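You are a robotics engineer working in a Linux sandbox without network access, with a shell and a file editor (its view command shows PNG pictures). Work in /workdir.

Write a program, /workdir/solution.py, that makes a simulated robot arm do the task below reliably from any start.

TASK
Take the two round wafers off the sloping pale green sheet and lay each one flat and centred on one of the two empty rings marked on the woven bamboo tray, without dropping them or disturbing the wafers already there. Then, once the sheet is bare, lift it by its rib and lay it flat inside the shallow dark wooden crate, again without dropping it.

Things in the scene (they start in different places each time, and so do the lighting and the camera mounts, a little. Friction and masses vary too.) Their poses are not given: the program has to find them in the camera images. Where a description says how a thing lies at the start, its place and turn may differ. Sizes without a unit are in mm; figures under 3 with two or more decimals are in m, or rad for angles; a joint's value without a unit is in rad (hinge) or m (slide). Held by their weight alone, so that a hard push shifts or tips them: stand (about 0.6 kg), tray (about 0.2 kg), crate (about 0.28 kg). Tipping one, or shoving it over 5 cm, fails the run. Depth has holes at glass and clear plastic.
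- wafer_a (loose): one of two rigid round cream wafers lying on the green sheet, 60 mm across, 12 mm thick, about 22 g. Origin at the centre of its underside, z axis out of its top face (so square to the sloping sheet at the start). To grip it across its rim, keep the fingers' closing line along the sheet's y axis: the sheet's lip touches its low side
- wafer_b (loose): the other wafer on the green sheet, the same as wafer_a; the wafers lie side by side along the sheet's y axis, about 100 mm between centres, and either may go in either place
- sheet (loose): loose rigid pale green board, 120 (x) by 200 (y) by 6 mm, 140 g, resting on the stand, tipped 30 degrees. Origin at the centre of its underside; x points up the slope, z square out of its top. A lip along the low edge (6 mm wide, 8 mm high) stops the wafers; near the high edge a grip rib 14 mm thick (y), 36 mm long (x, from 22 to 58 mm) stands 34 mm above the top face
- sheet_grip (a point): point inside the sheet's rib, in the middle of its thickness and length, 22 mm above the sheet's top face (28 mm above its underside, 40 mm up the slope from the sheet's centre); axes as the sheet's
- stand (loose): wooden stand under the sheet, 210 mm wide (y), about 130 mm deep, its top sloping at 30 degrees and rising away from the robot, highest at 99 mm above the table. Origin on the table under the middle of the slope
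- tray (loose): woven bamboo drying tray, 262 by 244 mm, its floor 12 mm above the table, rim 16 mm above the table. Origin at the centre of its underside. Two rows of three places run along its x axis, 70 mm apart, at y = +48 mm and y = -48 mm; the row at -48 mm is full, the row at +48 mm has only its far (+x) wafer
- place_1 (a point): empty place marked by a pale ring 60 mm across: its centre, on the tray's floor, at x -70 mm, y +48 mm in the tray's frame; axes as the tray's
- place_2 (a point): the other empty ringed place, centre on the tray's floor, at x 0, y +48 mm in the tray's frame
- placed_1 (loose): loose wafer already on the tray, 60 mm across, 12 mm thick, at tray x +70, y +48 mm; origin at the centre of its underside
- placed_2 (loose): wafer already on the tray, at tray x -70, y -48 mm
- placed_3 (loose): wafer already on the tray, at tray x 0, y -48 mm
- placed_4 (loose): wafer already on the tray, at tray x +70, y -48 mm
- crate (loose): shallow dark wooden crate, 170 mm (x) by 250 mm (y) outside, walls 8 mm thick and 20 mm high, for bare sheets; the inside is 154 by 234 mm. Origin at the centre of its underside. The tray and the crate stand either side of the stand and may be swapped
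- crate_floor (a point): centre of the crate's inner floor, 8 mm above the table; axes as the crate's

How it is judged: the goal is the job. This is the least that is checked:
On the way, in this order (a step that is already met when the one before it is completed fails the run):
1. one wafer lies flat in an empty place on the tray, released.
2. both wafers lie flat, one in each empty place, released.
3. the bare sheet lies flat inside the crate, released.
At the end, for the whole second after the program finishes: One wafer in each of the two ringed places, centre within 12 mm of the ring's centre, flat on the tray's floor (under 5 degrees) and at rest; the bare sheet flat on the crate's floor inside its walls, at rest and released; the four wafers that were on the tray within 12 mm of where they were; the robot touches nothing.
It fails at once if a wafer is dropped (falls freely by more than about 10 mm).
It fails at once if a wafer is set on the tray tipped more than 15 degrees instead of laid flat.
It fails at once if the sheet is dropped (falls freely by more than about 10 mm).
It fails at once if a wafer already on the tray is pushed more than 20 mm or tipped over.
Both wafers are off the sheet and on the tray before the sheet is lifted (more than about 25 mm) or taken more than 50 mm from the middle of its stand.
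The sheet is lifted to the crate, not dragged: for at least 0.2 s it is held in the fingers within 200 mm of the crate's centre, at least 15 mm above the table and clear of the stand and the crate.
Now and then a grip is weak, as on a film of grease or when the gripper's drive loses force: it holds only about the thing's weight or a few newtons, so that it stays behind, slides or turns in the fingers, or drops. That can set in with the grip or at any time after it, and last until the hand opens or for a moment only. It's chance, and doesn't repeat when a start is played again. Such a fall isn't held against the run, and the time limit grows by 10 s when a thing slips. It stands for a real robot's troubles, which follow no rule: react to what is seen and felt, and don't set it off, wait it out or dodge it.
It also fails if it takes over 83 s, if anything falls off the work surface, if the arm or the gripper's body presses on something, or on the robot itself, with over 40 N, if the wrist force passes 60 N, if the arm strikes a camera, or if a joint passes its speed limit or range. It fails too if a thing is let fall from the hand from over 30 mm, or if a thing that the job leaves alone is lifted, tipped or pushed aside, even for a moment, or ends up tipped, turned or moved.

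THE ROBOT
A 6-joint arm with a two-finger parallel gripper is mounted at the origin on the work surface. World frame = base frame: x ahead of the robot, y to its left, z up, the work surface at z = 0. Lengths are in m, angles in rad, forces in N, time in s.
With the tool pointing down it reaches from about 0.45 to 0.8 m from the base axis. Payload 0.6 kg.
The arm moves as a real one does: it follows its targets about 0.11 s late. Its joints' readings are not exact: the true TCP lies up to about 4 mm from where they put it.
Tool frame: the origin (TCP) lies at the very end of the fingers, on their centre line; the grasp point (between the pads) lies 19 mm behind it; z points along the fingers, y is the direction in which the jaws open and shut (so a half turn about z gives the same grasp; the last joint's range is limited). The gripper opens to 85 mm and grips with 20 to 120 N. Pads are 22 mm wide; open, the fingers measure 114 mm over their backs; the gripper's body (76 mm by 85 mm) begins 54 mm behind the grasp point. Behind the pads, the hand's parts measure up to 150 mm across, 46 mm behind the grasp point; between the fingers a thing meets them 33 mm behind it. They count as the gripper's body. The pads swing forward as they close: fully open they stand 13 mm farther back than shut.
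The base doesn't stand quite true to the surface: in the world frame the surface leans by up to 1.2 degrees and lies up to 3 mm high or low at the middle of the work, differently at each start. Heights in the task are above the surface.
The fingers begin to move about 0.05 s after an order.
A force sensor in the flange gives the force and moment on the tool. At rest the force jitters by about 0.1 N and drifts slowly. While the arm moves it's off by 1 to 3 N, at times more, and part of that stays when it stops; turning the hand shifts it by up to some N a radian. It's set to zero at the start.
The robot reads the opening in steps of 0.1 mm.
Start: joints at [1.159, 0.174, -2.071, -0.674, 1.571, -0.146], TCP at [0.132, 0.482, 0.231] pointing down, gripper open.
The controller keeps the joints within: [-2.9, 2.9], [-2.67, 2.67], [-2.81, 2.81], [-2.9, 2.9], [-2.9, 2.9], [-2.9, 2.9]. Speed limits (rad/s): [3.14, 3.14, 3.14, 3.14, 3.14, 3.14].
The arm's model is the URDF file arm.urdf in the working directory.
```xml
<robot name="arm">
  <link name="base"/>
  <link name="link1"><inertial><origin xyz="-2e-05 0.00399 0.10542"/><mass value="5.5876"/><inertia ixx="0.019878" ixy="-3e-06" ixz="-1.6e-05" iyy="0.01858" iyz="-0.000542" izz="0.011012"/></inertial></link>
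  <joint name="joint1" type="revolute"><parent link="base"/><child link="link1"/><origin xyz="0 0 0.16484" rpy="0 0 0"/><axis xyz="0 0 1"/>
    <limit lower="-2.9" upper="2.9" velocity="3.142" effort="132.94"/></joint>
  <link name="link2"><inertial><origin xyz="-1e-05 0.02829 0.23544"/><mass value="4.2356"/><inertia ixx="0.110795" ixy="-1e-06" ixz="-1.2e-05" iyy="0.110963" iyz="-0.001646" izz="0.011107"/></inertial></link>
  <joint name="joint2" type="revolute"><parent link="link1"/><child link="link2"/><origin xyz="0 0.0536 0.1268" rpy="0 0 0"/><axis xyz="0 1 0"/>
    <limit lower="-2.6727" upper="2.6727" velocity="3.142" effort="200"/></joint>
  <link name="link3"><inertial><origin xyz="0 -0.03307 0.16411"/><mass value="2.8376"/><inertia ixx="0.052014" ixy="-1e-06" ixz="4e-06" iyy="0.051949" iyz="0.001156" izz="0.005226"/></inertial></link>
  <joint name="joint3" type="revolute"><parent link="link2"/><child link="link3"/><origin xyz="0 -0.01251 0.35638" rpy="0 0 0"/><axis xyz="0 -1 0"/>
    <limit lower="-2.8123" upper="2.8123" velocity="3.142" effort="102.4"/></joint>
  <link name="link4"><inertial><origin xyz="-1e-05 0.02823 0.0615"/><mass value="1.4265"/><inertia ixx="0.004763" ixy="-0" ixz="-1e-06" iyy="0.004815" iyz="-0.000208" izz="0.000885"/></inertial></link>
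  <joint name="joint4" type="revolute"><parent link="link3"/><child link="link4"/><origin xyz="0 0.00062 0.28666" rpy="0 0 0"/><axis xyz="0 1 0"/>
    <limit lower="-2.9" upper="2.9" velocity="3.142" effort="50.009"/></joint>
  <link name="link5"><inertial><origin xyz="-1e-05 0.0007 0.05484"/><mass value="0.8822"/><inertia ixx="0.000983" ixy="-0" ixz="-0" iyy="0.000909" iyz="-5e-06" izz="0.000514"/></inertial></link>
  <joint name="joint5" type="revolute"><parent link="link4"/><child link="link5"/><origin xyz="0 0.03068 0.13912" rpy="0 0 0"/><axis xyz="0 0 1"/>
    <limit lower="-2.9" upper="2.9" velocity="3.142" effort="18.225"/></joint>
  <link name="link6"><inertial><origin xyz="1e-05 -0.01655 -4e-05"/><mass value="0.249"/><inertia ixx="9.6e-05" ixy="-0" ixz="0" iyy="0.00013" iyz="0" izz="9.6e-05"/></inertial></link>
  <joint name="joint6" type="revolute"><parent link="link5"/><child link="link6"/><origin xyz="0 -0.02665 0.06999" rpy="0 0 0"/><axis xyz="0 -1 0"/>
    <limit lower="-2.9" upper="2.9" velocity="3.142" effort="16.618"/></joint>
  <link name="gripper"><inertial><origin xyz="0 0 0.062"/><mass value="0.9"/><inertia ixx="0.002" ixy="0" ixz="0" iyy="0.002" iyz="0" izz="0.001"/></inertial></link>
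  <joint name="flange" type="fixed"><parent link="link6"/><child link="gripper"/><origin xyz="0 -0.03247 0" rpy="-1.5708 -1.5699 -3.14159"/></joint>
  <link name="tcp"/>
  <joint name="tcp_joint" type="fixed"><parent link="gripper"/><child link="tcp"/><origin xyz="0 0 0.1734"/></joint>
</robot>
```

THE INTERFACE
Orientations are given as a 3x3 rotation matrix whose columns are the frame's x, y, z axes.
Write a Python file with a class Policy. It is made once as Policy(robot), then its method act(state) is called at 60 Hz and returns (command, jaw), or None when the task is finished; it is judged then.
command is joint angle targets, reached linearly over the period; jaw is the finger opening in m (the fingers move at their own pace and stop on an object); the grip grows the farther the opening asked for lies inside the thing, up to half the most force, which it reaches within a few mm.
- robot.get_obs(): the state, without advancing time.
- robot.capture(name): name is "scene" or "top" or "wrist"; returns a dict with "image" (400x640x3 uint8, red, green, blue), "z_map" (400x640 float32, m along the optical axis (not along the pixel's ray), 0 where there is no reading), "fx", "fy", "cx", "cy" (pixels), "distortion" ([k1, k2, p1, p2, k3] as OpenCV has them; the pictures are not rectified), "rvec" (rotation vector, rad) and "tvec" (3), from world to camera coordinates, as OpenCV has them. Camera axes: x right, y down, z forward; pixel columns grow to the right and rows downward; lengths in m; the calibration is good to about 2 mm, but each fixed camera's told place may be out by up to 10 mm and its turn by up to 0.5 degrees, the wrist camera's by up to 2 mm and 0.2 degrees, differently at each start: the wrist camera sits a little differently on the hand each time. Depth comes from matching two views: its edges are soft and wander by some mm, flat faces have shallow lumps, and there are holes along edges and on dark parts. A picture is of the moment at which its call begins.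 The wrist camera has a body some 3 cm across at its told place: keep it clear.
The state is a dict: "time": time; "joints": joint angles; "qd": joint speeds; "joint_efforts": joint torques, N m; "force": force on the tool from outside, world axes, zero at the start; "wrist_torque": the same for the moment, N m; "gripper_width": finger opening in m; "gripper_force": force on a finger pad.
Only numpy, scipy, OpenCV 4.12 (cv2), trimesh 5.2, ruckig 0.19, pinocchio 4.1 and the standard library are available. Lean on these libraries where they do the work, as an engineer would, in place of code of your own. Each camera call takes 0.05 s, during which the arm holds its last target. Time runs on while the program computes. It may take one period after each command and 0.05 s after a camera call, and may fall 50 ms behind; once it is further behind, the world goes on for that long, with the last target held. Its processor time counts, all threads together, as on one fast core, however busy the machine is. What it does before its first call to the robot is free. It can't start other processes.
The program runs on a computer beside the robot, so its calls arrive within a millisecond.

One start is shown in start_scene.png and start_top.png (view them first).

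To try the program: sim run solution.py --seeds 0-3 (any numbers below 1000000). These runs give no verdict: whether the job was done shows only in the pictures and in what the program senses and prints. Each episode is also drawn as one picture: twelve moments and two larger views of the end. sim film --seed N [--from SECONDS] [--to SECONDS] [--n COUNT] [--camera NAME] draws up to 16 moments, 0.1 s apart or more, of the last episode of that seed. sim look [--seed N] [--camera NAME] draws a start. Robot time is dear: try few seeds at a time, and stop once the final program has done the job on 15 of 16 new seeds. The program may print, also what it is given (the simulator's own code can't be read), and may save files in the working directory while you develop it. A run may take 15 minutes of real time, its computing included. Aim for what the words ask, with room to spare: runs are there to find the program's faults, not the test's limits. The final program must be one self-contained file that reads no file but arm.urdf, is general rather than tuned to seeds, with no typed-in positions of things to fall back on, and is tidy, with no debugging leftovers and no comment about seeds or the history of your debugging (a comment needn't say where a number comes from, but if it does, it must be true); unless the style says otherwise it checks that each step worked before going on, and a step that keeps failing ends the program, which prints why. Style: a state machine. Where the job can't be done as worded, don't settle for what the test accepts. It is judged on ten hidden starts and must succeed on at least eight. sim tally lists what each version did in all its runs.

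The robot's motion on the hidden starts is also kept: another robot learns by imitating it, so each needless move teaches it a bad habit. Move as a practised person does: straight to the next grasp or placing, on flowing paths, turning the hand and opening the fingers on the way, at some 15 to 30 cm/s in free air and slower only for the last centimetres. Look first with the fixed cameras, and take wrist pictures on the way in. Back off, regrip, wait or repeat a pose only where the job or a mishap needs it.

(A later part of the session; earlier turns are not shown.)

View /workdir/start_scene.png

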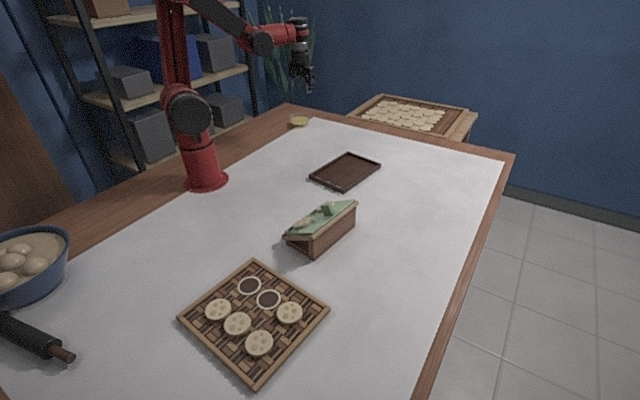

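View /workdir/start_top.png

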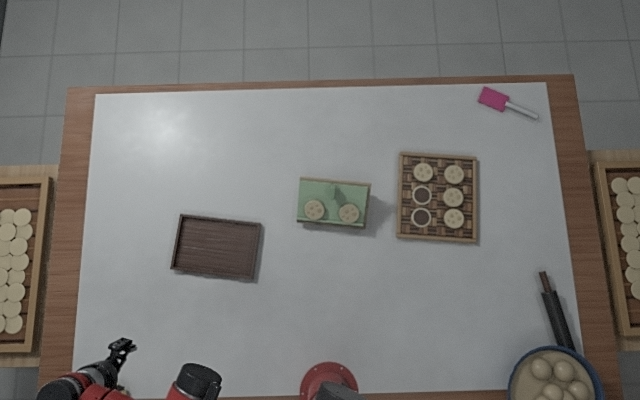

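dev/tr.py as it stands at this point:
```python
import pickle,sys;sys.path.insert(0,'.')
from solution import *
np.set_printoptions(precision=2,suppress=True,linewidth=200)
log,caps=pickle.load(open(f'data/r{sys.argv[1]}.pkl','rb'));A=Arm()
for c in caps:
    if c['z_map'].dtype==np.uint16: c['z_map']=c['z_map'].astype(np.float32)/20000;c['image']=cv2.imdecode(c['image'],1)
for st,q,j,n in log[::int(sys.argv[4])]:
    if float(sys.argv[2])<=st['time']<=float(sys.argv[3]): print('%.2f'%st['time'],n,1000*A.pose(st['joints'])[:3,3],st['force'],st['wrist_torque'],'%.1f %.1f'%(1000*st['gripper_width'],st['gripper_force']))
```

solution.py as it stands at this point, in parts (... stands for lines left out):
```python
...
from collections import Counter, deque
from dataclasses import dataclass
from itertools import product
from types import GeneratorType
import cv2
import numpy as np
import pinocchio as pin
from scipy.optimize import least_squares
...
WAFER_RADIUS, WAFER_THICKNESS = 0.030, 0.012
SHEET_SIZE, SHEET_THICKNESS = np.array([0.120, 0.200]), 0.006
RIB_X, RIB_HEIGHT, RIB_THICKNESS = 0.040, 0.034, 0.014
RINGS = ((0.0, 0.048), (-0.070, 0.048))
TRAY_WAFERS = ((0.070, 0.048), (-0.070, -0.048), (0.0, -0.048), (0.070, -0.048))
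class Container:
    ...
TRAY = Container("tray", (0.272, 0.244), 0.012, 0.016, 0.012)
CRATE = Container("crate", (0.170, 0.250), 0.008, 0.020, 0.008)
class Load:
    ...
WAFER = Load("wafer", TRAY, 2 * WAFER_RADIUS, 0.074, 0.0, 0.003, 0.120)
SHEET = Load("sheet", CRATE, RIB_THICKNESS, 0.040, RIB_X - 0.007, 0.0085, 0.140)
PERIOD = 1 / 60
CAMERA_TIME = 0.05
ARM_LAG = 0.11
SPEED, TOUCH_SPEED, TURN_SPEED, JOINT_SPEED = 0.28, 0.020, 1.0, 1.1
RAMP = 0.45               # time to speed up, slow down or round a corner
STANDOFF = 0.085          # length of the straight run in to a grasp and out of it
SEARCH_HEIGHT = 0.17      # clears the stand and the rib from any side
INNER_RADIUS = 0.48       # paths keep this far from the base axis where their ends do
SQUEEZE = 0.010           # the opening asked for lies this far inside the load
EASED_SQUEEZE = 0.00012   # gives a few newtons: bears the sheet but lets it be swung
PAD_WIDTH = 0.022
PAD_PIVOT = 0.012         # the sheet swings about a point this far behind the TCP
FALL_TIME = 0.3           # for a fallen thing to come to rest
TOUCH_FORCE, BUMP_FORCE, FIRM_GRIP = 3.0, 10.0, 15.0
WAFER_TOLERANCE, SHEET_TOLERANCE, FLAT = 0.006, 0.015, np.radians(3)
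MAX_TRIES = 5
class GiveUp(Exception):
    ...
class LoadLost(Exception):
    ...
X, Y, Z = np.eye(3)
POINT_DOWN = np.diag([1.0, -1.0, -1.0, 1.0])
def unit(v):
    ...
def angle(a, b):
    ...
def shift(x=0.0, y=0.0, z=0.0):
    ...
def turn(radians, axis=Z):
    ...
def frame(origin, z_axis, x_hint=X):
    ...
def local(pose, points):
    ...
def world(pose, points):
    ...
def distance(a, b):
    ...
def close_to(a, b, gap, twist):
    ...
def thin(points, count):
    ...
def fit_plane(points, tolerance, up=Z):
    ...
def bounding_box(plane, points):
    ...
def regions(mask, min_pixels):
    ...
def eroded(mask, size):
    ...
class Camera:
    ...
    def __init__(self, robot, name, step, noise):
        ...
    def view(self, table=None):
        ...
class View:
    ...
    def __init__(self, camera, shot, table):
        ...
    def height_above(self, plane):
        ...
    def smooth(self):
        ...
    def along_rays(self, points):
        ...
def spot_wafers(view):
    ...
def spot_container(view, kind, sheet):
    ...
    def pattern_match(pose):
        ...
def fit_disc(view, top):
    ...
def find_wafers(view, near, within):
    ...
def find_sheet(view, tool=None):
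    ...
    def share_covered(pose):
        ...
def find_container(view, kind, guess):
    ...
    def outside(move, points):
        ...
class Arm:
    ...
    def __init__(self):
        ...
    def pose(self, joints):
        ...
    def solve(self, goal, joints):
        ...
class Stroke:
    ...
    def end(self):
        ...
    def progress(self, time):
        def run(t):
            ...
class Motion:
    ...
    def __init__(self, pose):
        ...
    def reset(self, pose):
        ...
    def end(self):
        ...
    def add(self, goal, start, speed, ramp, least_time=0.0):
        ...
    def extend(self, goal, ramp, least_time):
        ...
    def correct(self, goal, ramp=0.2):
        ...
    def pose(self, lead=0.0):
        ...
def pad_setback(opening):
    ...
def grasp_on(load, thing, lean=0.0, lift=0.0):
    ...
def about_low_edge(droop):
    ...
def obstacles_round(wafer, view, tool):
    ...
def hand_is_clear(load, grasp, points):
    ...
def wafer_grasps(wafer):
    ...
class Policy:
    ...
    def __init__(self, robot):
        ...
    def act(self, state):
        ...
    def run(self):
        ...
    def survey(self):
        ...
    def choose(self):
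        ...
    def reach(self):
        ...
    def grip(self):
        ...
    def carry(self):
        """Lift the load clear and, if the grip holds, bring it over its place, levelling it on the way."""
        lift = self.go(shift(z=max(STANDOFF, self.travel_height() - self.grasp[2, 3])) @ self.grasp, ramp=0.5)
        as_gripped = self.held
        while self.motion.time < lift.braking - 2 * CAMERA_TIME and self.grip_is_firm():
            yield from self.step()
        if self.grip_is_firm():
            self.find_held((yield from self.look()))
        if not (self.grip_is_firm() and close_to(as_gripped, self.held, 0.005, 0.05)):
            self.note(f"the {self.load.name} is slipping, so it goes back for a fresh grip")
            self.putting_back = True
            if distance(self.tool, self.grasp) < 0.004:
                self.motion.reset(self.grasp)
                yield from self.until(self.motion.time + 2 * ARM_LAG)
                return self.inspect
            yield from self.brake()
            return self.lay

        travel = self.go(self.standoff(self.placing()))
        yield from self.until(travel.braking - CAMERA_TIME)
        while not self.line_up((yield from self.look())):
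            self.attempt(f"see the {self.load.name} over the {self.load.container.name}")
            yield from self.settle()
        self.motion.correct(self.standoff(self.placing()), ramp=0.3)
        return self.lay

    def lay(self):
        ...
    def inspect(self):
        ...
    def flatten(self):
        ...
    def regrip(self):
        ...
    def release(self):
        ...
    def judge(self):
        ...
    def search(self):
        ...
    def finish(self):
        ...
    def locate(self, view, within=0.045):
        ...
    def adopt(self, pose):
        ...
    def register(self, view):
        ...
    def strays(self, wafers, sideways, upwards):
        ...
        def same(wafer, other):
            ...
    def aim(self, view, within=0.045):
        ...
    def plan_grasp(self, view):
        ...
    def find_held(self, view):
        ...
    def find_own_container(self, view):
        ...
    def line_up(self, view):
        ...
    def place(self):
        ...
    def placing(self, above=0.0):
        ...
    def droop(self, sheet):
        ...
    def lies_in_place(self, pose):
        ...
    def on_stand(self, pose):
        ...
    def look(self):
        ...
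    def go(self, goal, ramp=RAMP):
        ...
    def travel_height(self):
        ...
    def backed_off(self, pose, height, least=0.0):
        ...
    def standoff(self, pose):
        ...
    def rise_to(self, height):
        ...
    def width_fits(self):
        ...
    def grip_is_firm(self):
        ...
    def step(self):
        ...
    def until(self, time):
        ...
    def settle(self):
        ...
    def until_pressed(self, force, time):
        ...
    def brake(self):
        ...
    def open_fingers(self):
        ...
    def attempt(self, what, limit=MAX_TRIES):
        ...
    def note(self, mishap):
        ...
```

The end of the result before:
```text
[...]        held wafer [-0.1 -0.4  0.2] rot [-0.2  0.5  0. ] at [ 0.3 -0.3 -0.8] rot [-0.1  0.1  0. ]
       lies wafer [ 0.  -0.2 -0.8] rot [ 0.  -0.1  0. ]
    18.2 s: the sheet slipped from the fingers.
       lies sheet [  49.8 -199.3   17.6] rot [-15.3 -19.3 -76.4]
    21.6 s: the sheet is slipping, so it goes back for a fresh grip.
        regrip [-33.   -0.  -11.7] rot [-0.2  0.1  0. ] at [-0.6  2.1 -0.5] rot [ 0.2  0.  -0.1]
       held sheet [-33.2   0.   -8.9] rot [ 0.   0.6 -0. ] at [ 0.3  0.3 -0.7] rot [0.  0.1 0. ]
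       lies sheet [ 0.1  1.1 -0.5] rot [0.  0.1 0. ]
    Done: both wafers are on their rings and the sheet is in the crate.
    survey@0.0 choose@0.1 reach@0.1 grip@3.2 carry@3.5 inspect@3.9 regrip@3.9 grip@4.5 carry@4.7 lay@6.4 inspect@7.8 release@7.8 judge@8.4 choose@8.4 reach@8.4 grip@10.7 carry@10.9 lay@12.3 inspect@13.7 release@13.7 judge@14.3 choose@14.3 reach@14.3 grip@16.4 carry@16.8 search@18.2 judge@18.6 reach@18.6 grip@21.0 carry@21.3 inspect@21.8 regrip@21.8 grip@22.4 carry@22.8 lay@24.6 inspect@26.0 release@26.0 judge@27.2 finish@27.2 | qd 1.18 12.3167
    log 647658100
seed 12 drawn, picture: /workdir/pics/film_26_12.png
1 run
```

```bash
cd /workdir; sim film --seed 12 --from 17 --to 26 --n 16; python3 dev/tr.py 647658100 20.6 22.9 4
```

View /workdir/pics/film_26_12.png

```text
picture: /workdir/pics/part_2_12.png
20.63 reach [502.93 150.93  86.89] [ 1.88  0.11 -0.44] [0.26 0.13 0.02] 40.0 0.0
20.70 reach [503.5  146.18  74.26] [ 1.15 -0.02 -0.69] [0.26 0.17 0.01] 40.0 0.0
20.77 reach [504.32 141.95  63.67] [ 1.47  0.01 -0.09] [0.27 0.15 0.03] 40.0 0.0
20.83 reach [504.84 138.79  55.38] [ 1.3   0.45 -0.44] [0.26 0.15 0.01] 40.0 0.0
20.90 reach [505.31 136.53  49.86] [ 1.66  0.6  -0.79] [0.24 0.15 0.01] 40.0 0.0
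20.97 reach [505.78 135.22  47.22] [ 1.45  0.66 -0.33] [0.27 0.14 0.01] 40.0 0.0
21.03 grip [506.16 134.77  46.56] [1.33 0.85 0.08] [0.25 0.14 0.02] 40.0 0.0
21.10 grip [506.49 134.74  46.86] [1.1  0.95 0.2 ] [0.27 0.15 0.01] 34.1 0.0
21.17 grip [506.53 134.7   46.95] [1.06 0.63 0.17] [0.27 0.15 0.01] 24.2 0.0
21.23 grip [506.24 134.54  46.74] [-0.36  0.65  0.66] [ 0.15  0.48 -0.17] 14.2 1.1
21.30 grip [506.29 134.49  46.84] [1.21 0.82 0.3 ] [0.28 0.17 0.03] 13.0 61.0
21.37 carry [506.28 134.48  46.84] [1.39 1.13 0.15] [0.33 0.17 0.03] 13.0 61.0
21.43 carry [506.25 134.43  46.8 ] [1.66 1.33 0.33] [0.35 0.13 0.04] 13.0 61.0
21.50 carry [506.14 134.34  46.79] [ 1.99  1.1  -0.33] [0.36 0.05 0.09] 13.0 61.1
21.57 carry [505.15 133.97  47.27] [ 1.2   0.74 -1.96] [0.37 0.17 0.01] 13.6 25.8
21.63 carry [504.62 133.71  50.3 ] [-0.92 -0.42 -1.64] [ 0.29  0.33 -0.05] 13.8 7.7
21.70 carry [508.08 134.77  51.6 ] [4.14 2.01 1.51] [ 0.38 -0.13  0.13] 12.9 62.7
21.77 carry [507.25 134.04  48.98] [-1.87 -0.67  9.85] [ 0.04  0.99 -0.1 ] 12.9 64.4
21.83 regrip [507.83 134.21  49.03] [ 0.11  0.22 11.65] [0.05 0.65 0.08] 12.9 64.5
21.95 regrip [507.79 134.16  48.94] [2.58 0.71 3.44] [0.13 0.03 0.05] 14.3 0.7
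22.02 regrip [505.35 133.58  46.13] [ 0.43  0.35 -1.13] [ 0.27  0.24 -0.03] 23.7 0.0
22.08 regrip [505.84 133.75  46.34] [1.84 1.2  0.37] [0.28 0.14 0.02] 33.6 0.0
22.15 regrip [505.68 133.63  46.19] [1.67 0.71 0.23] [0.24 0.15 0.01] 39.9 0.0
22.22 regrip [505.43 133.75  45.84] [1.49 1.15 0.05] [ 0.28  0.17 -0.  ] 40.0 0.0
22.28 regrip [505.82 133.52  45.89] [ 0.79  0.84 -0.14] [0.26 0.16 0.01] 40.0 0.0
22.35 regrip [506.45 133.3   45.83] [1.04 0.82 0.35] [0.26 0.15 0.03] 40.0 0.0
22.42 regrip [507.32 133.07  46.04] [ 1.43  1.01 -0.24] [0.26 0.15 0.02] 40.0 0.0
22.48 grip [507.75 132.96  46.1 ] [ 1.57  0.72 -0.03] [0.26 0.17 0.03] 40.0 0.0
22.55 grip [507.9  132.97  46.15] [ 1.51  0.42 -0.24] [ 0.26  0.17 -0.01] 34.1 0.0
22.62 grip [507.97 133.    46.19] [ 1.37  0.69 -0.21] [0.27 0.16 0.  ] 24.2 0.0
22.68 grip [508.03 133.04  46.23] [ 2.75  1.06 -1.18] [ 0.35 -0.15  0.18] 14.2 1.1
22.75 grip [508.09 133.18  46.33] [0.67 0.77 1.04] [0.25 0.28 0.06] 13.0 60.4
22.82 carry [508.1  133.17  46.32] [0.81 0.93 0.81] [0.26 0.3  0.03] 13.0 60.4
22.88 carry [508.1  133.18  46.32] [0.79 0.98 1.24] [0.27 0.31 0.05] 13.0 60.4
```

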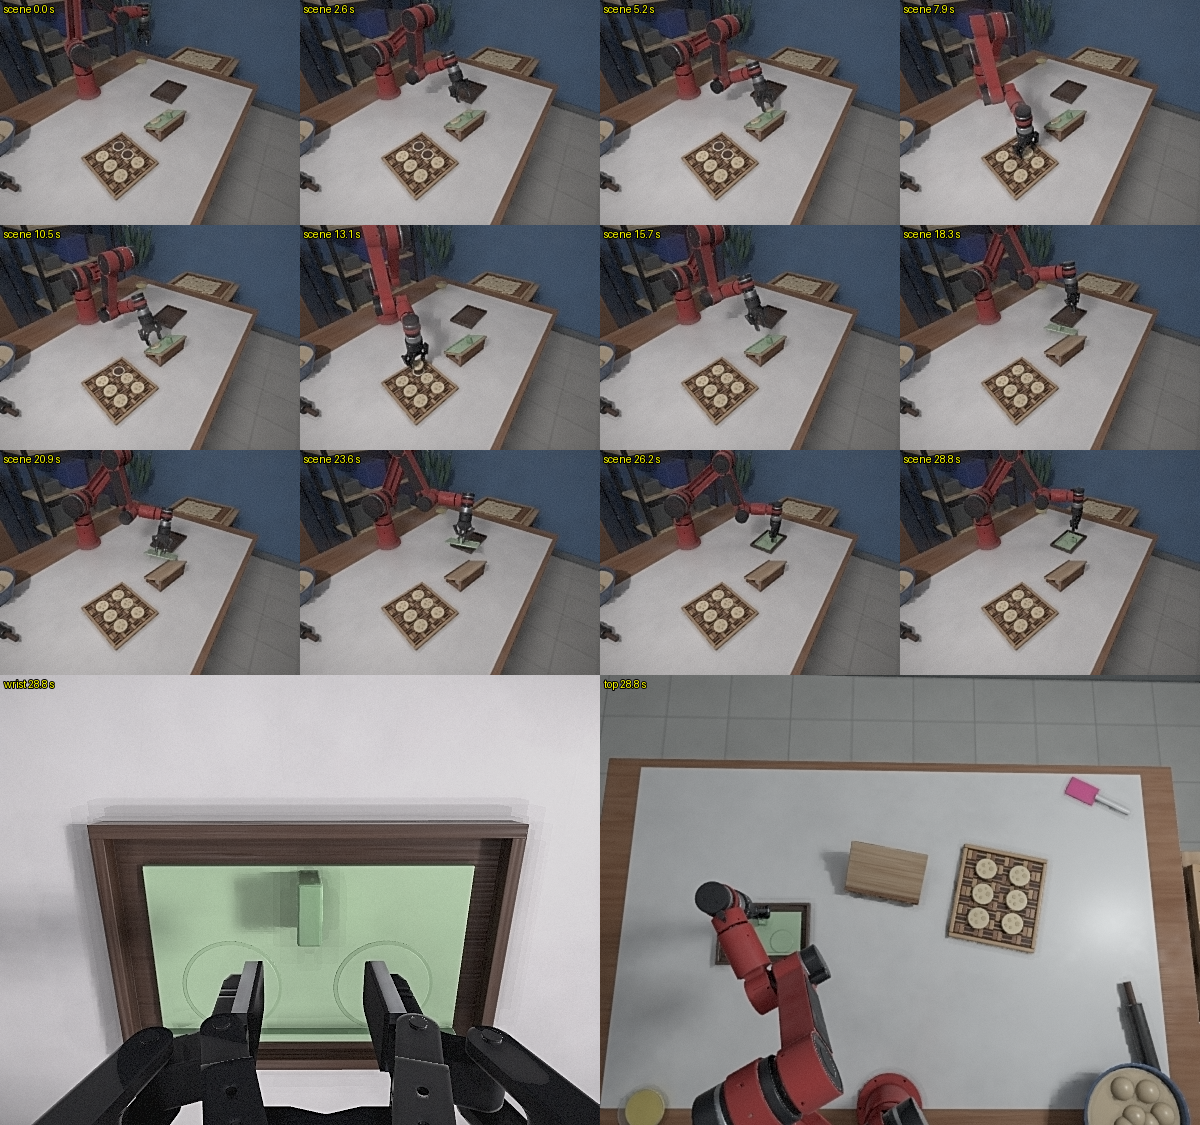

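```bash
cd /workdir; python3 - <<'E'
s=open('solution.py').read()
a='yield from self.until(self.motion.time + 2 * ARM_LAG)'
assert s.count(a)==1
s=s.replace(a,'yield from self.until_pressed(BUMP_FORCE, self.motion.time + 2 * ARM_LAG)')
open('solution.py','w').write(s)
E
sim run solution.py --seeds 100-107
```

```text
seed 100: ran (22.4 s)
  peaks (forces smoothed over 0.04 s; joint_speed as a share of its limit): {'wrist_N': 6.36, 'joint_speed': 0.41}
  printed:
    Done: both wafers are on their rings and the sheet is in the crate.
seed 101: ran (21.78 s)
  peaks (forces smoothed over 0.04 s; joint_speed as a share of its limit): {'wrist_N': 6.56, 'joint_speed': 0.43}
  printed:
    Done: both wafers are on their rings and the sheet is in the crate.
seed 102: ran (22.07 s)
  peaks (forces smoothed over 0.04 s; joint_speed as a share of its limit): {'wrist_N': 6.32, 'joint_speed': 0.44}
  printed:
    Done: both wafers are on their rings and the sheet is in the crate.
seed 103: ran (23.48 s)
  peaks (forces smoothed over 0.04 s; joint_speed as a share of its limit): {'wrist_N': 5.57, 'joint_speed': 0.39}
  printed:
    Done: both wafers are on their rings and the sheet is in the crate.
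seed 104: ran (23.62 s)
  peaks (forces smoothed over 0.04 s; joint_speed as a share of its limit): {'wrist_N': 7.51, 'joint_speed': 0.4}
  printed:
    16.9 s: the sheet is slipping, so it goes back for a fresh grip.
    Done: both wafers are on their rings and the sheet is in the crate.
seed 105: ran (23.27 s)
  peaks (forces smoothed over 0.04 s; joint_speed as a share of its limit): {'wrist_N': 6.45, 'joint_speed': 0.45}
  printed:
    15.9 s: the sheet is slipping, so it goes back for a fresh grip.
    Done: both wafers are on their rings and the sheet is in the crate.
seed 106: ran (22.33 s)
  peaks (forces smoothed over 0.04 s; joint_speed as a share of its limit): {'wrist_N': 6.27, 'joint_speed': 0.42}
  printed:
    Done: both wafers are on their rings and the sheet is in the crate.
seed 107: ran (21.73 s)
  peaks (forces smoothed over 0.04 s; joint_speed as a share of its limit): {'wrist_N': 6.95, 'joint_speed': 0.47}
  printed:
    Done: both wafers are on their rings and the sheet is in the crate.
seed 100 drawn, picture: /workdir/pics/film_34_100.png
seed 101 drawn, picture: /workdir/pics/film_34_101.png
seed 102 drawn, picture: /workdir/pics/film_34_102.png
seed 103 drawn, picture: /workdir/pics/film_34_103.png
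seed 104 drawn, picture: /workdir/pics/film_34_104.png
seed 105 drawn, picture: /workdir/pics/film_34_105.png
seed 106 drawn, picture: /workdir/pics/film_34_106.png
seed 107 drawn, picture: /workdir/pics/film_34_107.png
8 run
```

```bash
cd /workdir; cat > dev/mont.py <<'E'
import cv2,sys,numpy as np
ims=[]
for f in sys.argv[1:]:
    im=cv2.imread(f)[675:];t=np.hstack([cv2.resize(im[:,:600],(360,270)),cv2.resize(im[130:330,690:1110],(567,270),interpolation=cv2.INTER_CUBIC)])
    ims.append(cv2.putText(t,f[-7:-4],(370,20),0,.7,(0,0,255),2))
cv2.imwrite('dev/a.png',np.vstack([np.hstack(ims[i:i+2]) for i in range(0,len(ims),2)]))
E
python3 dev/mont.py pics/film_34_10*.png
```

View /workdir/dev/a.png

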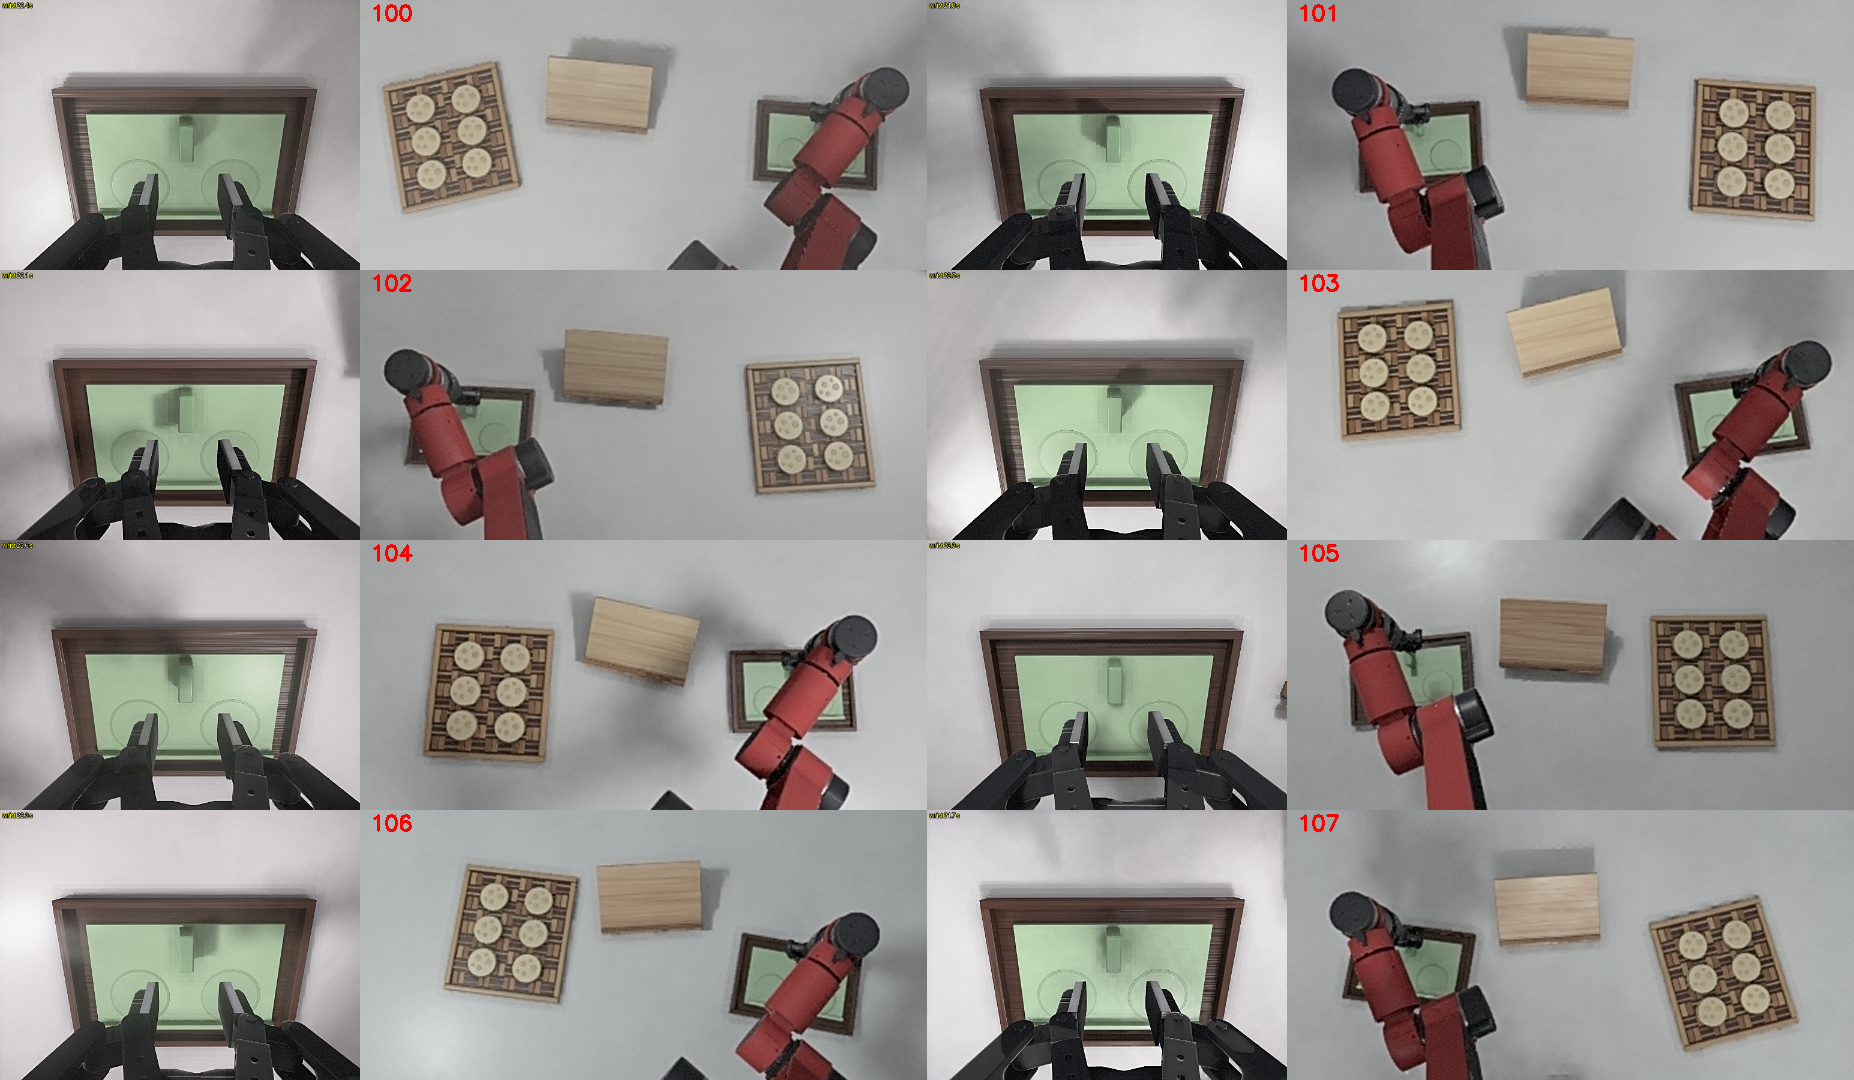

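```bash
cd /workdir; sim run solution.py --seeds 108-115 | grep -v drawn; python3 dev/mont.py $(ls pics/film_*_10[89].png pics/film_*_11[0-5].png)
```

View /workdir/dev/a.png

```text
seed 108: ran (21.92 s, 0.07 s of it while the program computed)
  peaks (forces smoothed over 0.04 s; joint_speed as a share of its limit): {'wrist_N': 6.68, 'joint_speed': 0.47}
  printed:
    Done: both wafers are on their rings and the sheet is in the crate.
seed 109: ran (23.72 s)
  peaks (forces smoothed over 0.04 s; joint_speed as a share of its limit): {'wrist_N': 6.16, 'joint_speed': 0.45}
  printed:
    16.8 s: the sheet is slipping, so it goes back for a fresh grip.
    Done: both wafers are on their rings and the sheet is in the crate.
seed 110: ran (22.88 s)
  peaks (forces smoothed over 0.04 s; joint_speed as a share of its limit): {'wrist_N': 6.57, 'joint_speed': 0.41}
  printed:
    Done: both wafers are on their rings and the sheet is in the crate.
seed 111: ran (23.37 s)
  peaks (forces smoothed over 0.04 s; joint_speed as a share of its limit): {'wrist_N': 6.11, 'joint_speed': 0.35}
  printed:
    Done: both wafers are on their rings and the sheet is in the crate.
seed 112: ran (24.07 s)
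  peaks (forces smoothed over 0.04 s; joint_speed as a share of its limit): {'wrist_N': 6.77, 'joint_speed': 0.33}
  printed:
    Done: both wafers are on their rings and the sheet is in the crate.
seed 113: ran (22.68 s)
  peaks (forces smoothed over 0.04 s; joint_speed as a share of its limit): {'wrist_N': 6.91, 'joint_speed': 0.45}
  printed:
    3.9 s: the wafer is slipping, so it goes back for a fresh grip.
    Done: both wafers are on their rings and the sheet is in the crate.
seed 114: ran (24.32 s)
  peaks (forces smoothed over 0.04 s; joint_speed as a share of its limit): {'wrist_N': 6.53, 'joint_speed': 0.39}
  printed:
    Done: both wafers are on their rings and the sheet is in the crate.
seed 115: ran (22.05 s)
  peaks (forces smoothed over 0.04 s; joint_speed as a share of its limit): {'wrist_N': 7.24, 'joint_speed': 0.37}
  printed:
    Done: both wafers are on their rings and the sheet is in the crate.
8 run
```

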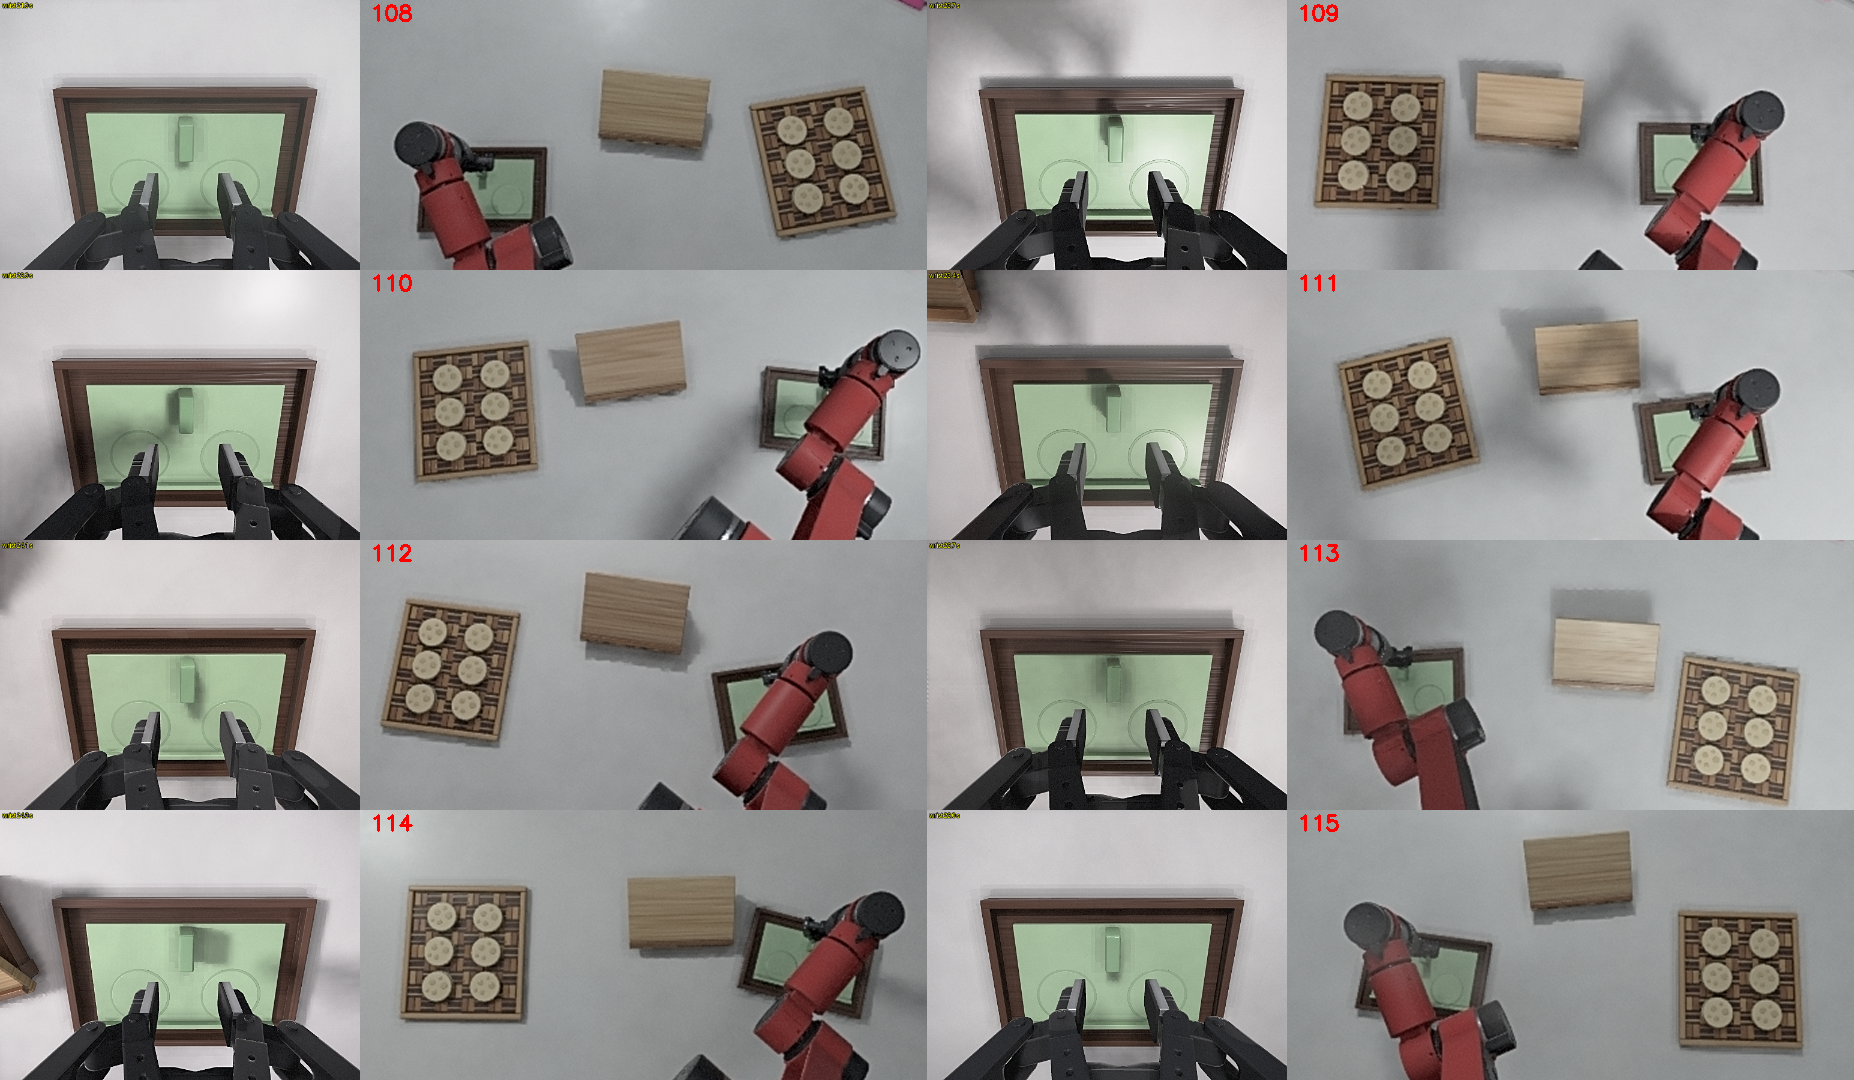

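```bash
cd /workdir; rm -f trial.py; sim tally | tail -25; python3 - <<'E'
import re
s=open('solution.py').read()
print('unused:',[n for n in set(re.findall(r'def (\w+)|\b([A-Z][A-Z_]+)\b',s)) for n in n if n and len(re.findall(r'\b'+n+r'\b',s))<2], len(s.splitlines()),'lines', re.findall(r'(?i)seed|debug|pickle|open\(',s))
E
```

```text
versions 1-4: 15 runs
version 5, trial.py: 1 runs, on seeds 3; peak wrist force 6 N, highest fall 0 mm, largest shift of a thing to be left alone 1 mm
version 6, trial.py: 1 runs, on seeds 3; peak wrist force 7 N, highest fall 0 mm, largest shift of a thing to be left alone 6 mm
version 7, trial.py: 1 runs, on seeds 6; peak wrist force 6 N, highest fall 85 mm, largest shift of a thing to be left alone 1 mm
version 8, trial.py: 1 runs, on seeds 7; peak wrist force 6 N, highest fall 85 mm, largest shift of a thing to be left alone 1 mm
version 9, trial.py: 1 runs, on seeds 6; peak wrist force 6 N, highest fall 78 mm, largest shift of a thing to be left alone 1 mm
version 10, trial.py: 1 runs, on seeds 8; peak wrist force 7 N, highest fall 82 mm, largest shift of a thing to be left alone 2 mm
version 11, trial.py: 1 runs, on seeds 8; peak wrist force 6 N, highest fall 73 mm, largest shift of a thing to be left alone 1 mm
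version 12, trial.py: 1 runs, on seeds 9; peak wrist force 7 N, highest fall 15 mm, largest shift of a thing to be left alone 2 mm
version 13, trial.py: 1 runs, on seeds 10; peak wrist force 6 N, highest fall 51 mm, largest shift of a thing to be left alone 1 mm
version 14, trial.py: 1 runs, on seeds 11; peak wrist force 6 N, highest fall 93 mm, largest shift of a thing to be left alone 1 mm
version 15, trial.py: 1 runs, on seeds 12; peak wrist force 12 N, highest fall 31 mm, largest shift of a thing to be left alone 2 mm
version 16, solution.py as it stands: 16 runs, on seeds 100-115; peak wrist force 8 N, highest fall 0 mm, largest shift of a thing to be left alone 2 mm
unused: ['LOCAL_WORLD_ALIGNED', 'act', 'CC_STAT_AREA', 'MORPH_ELLIPSE', 'MORPH_GRADIENT'] 1014 lines []
```

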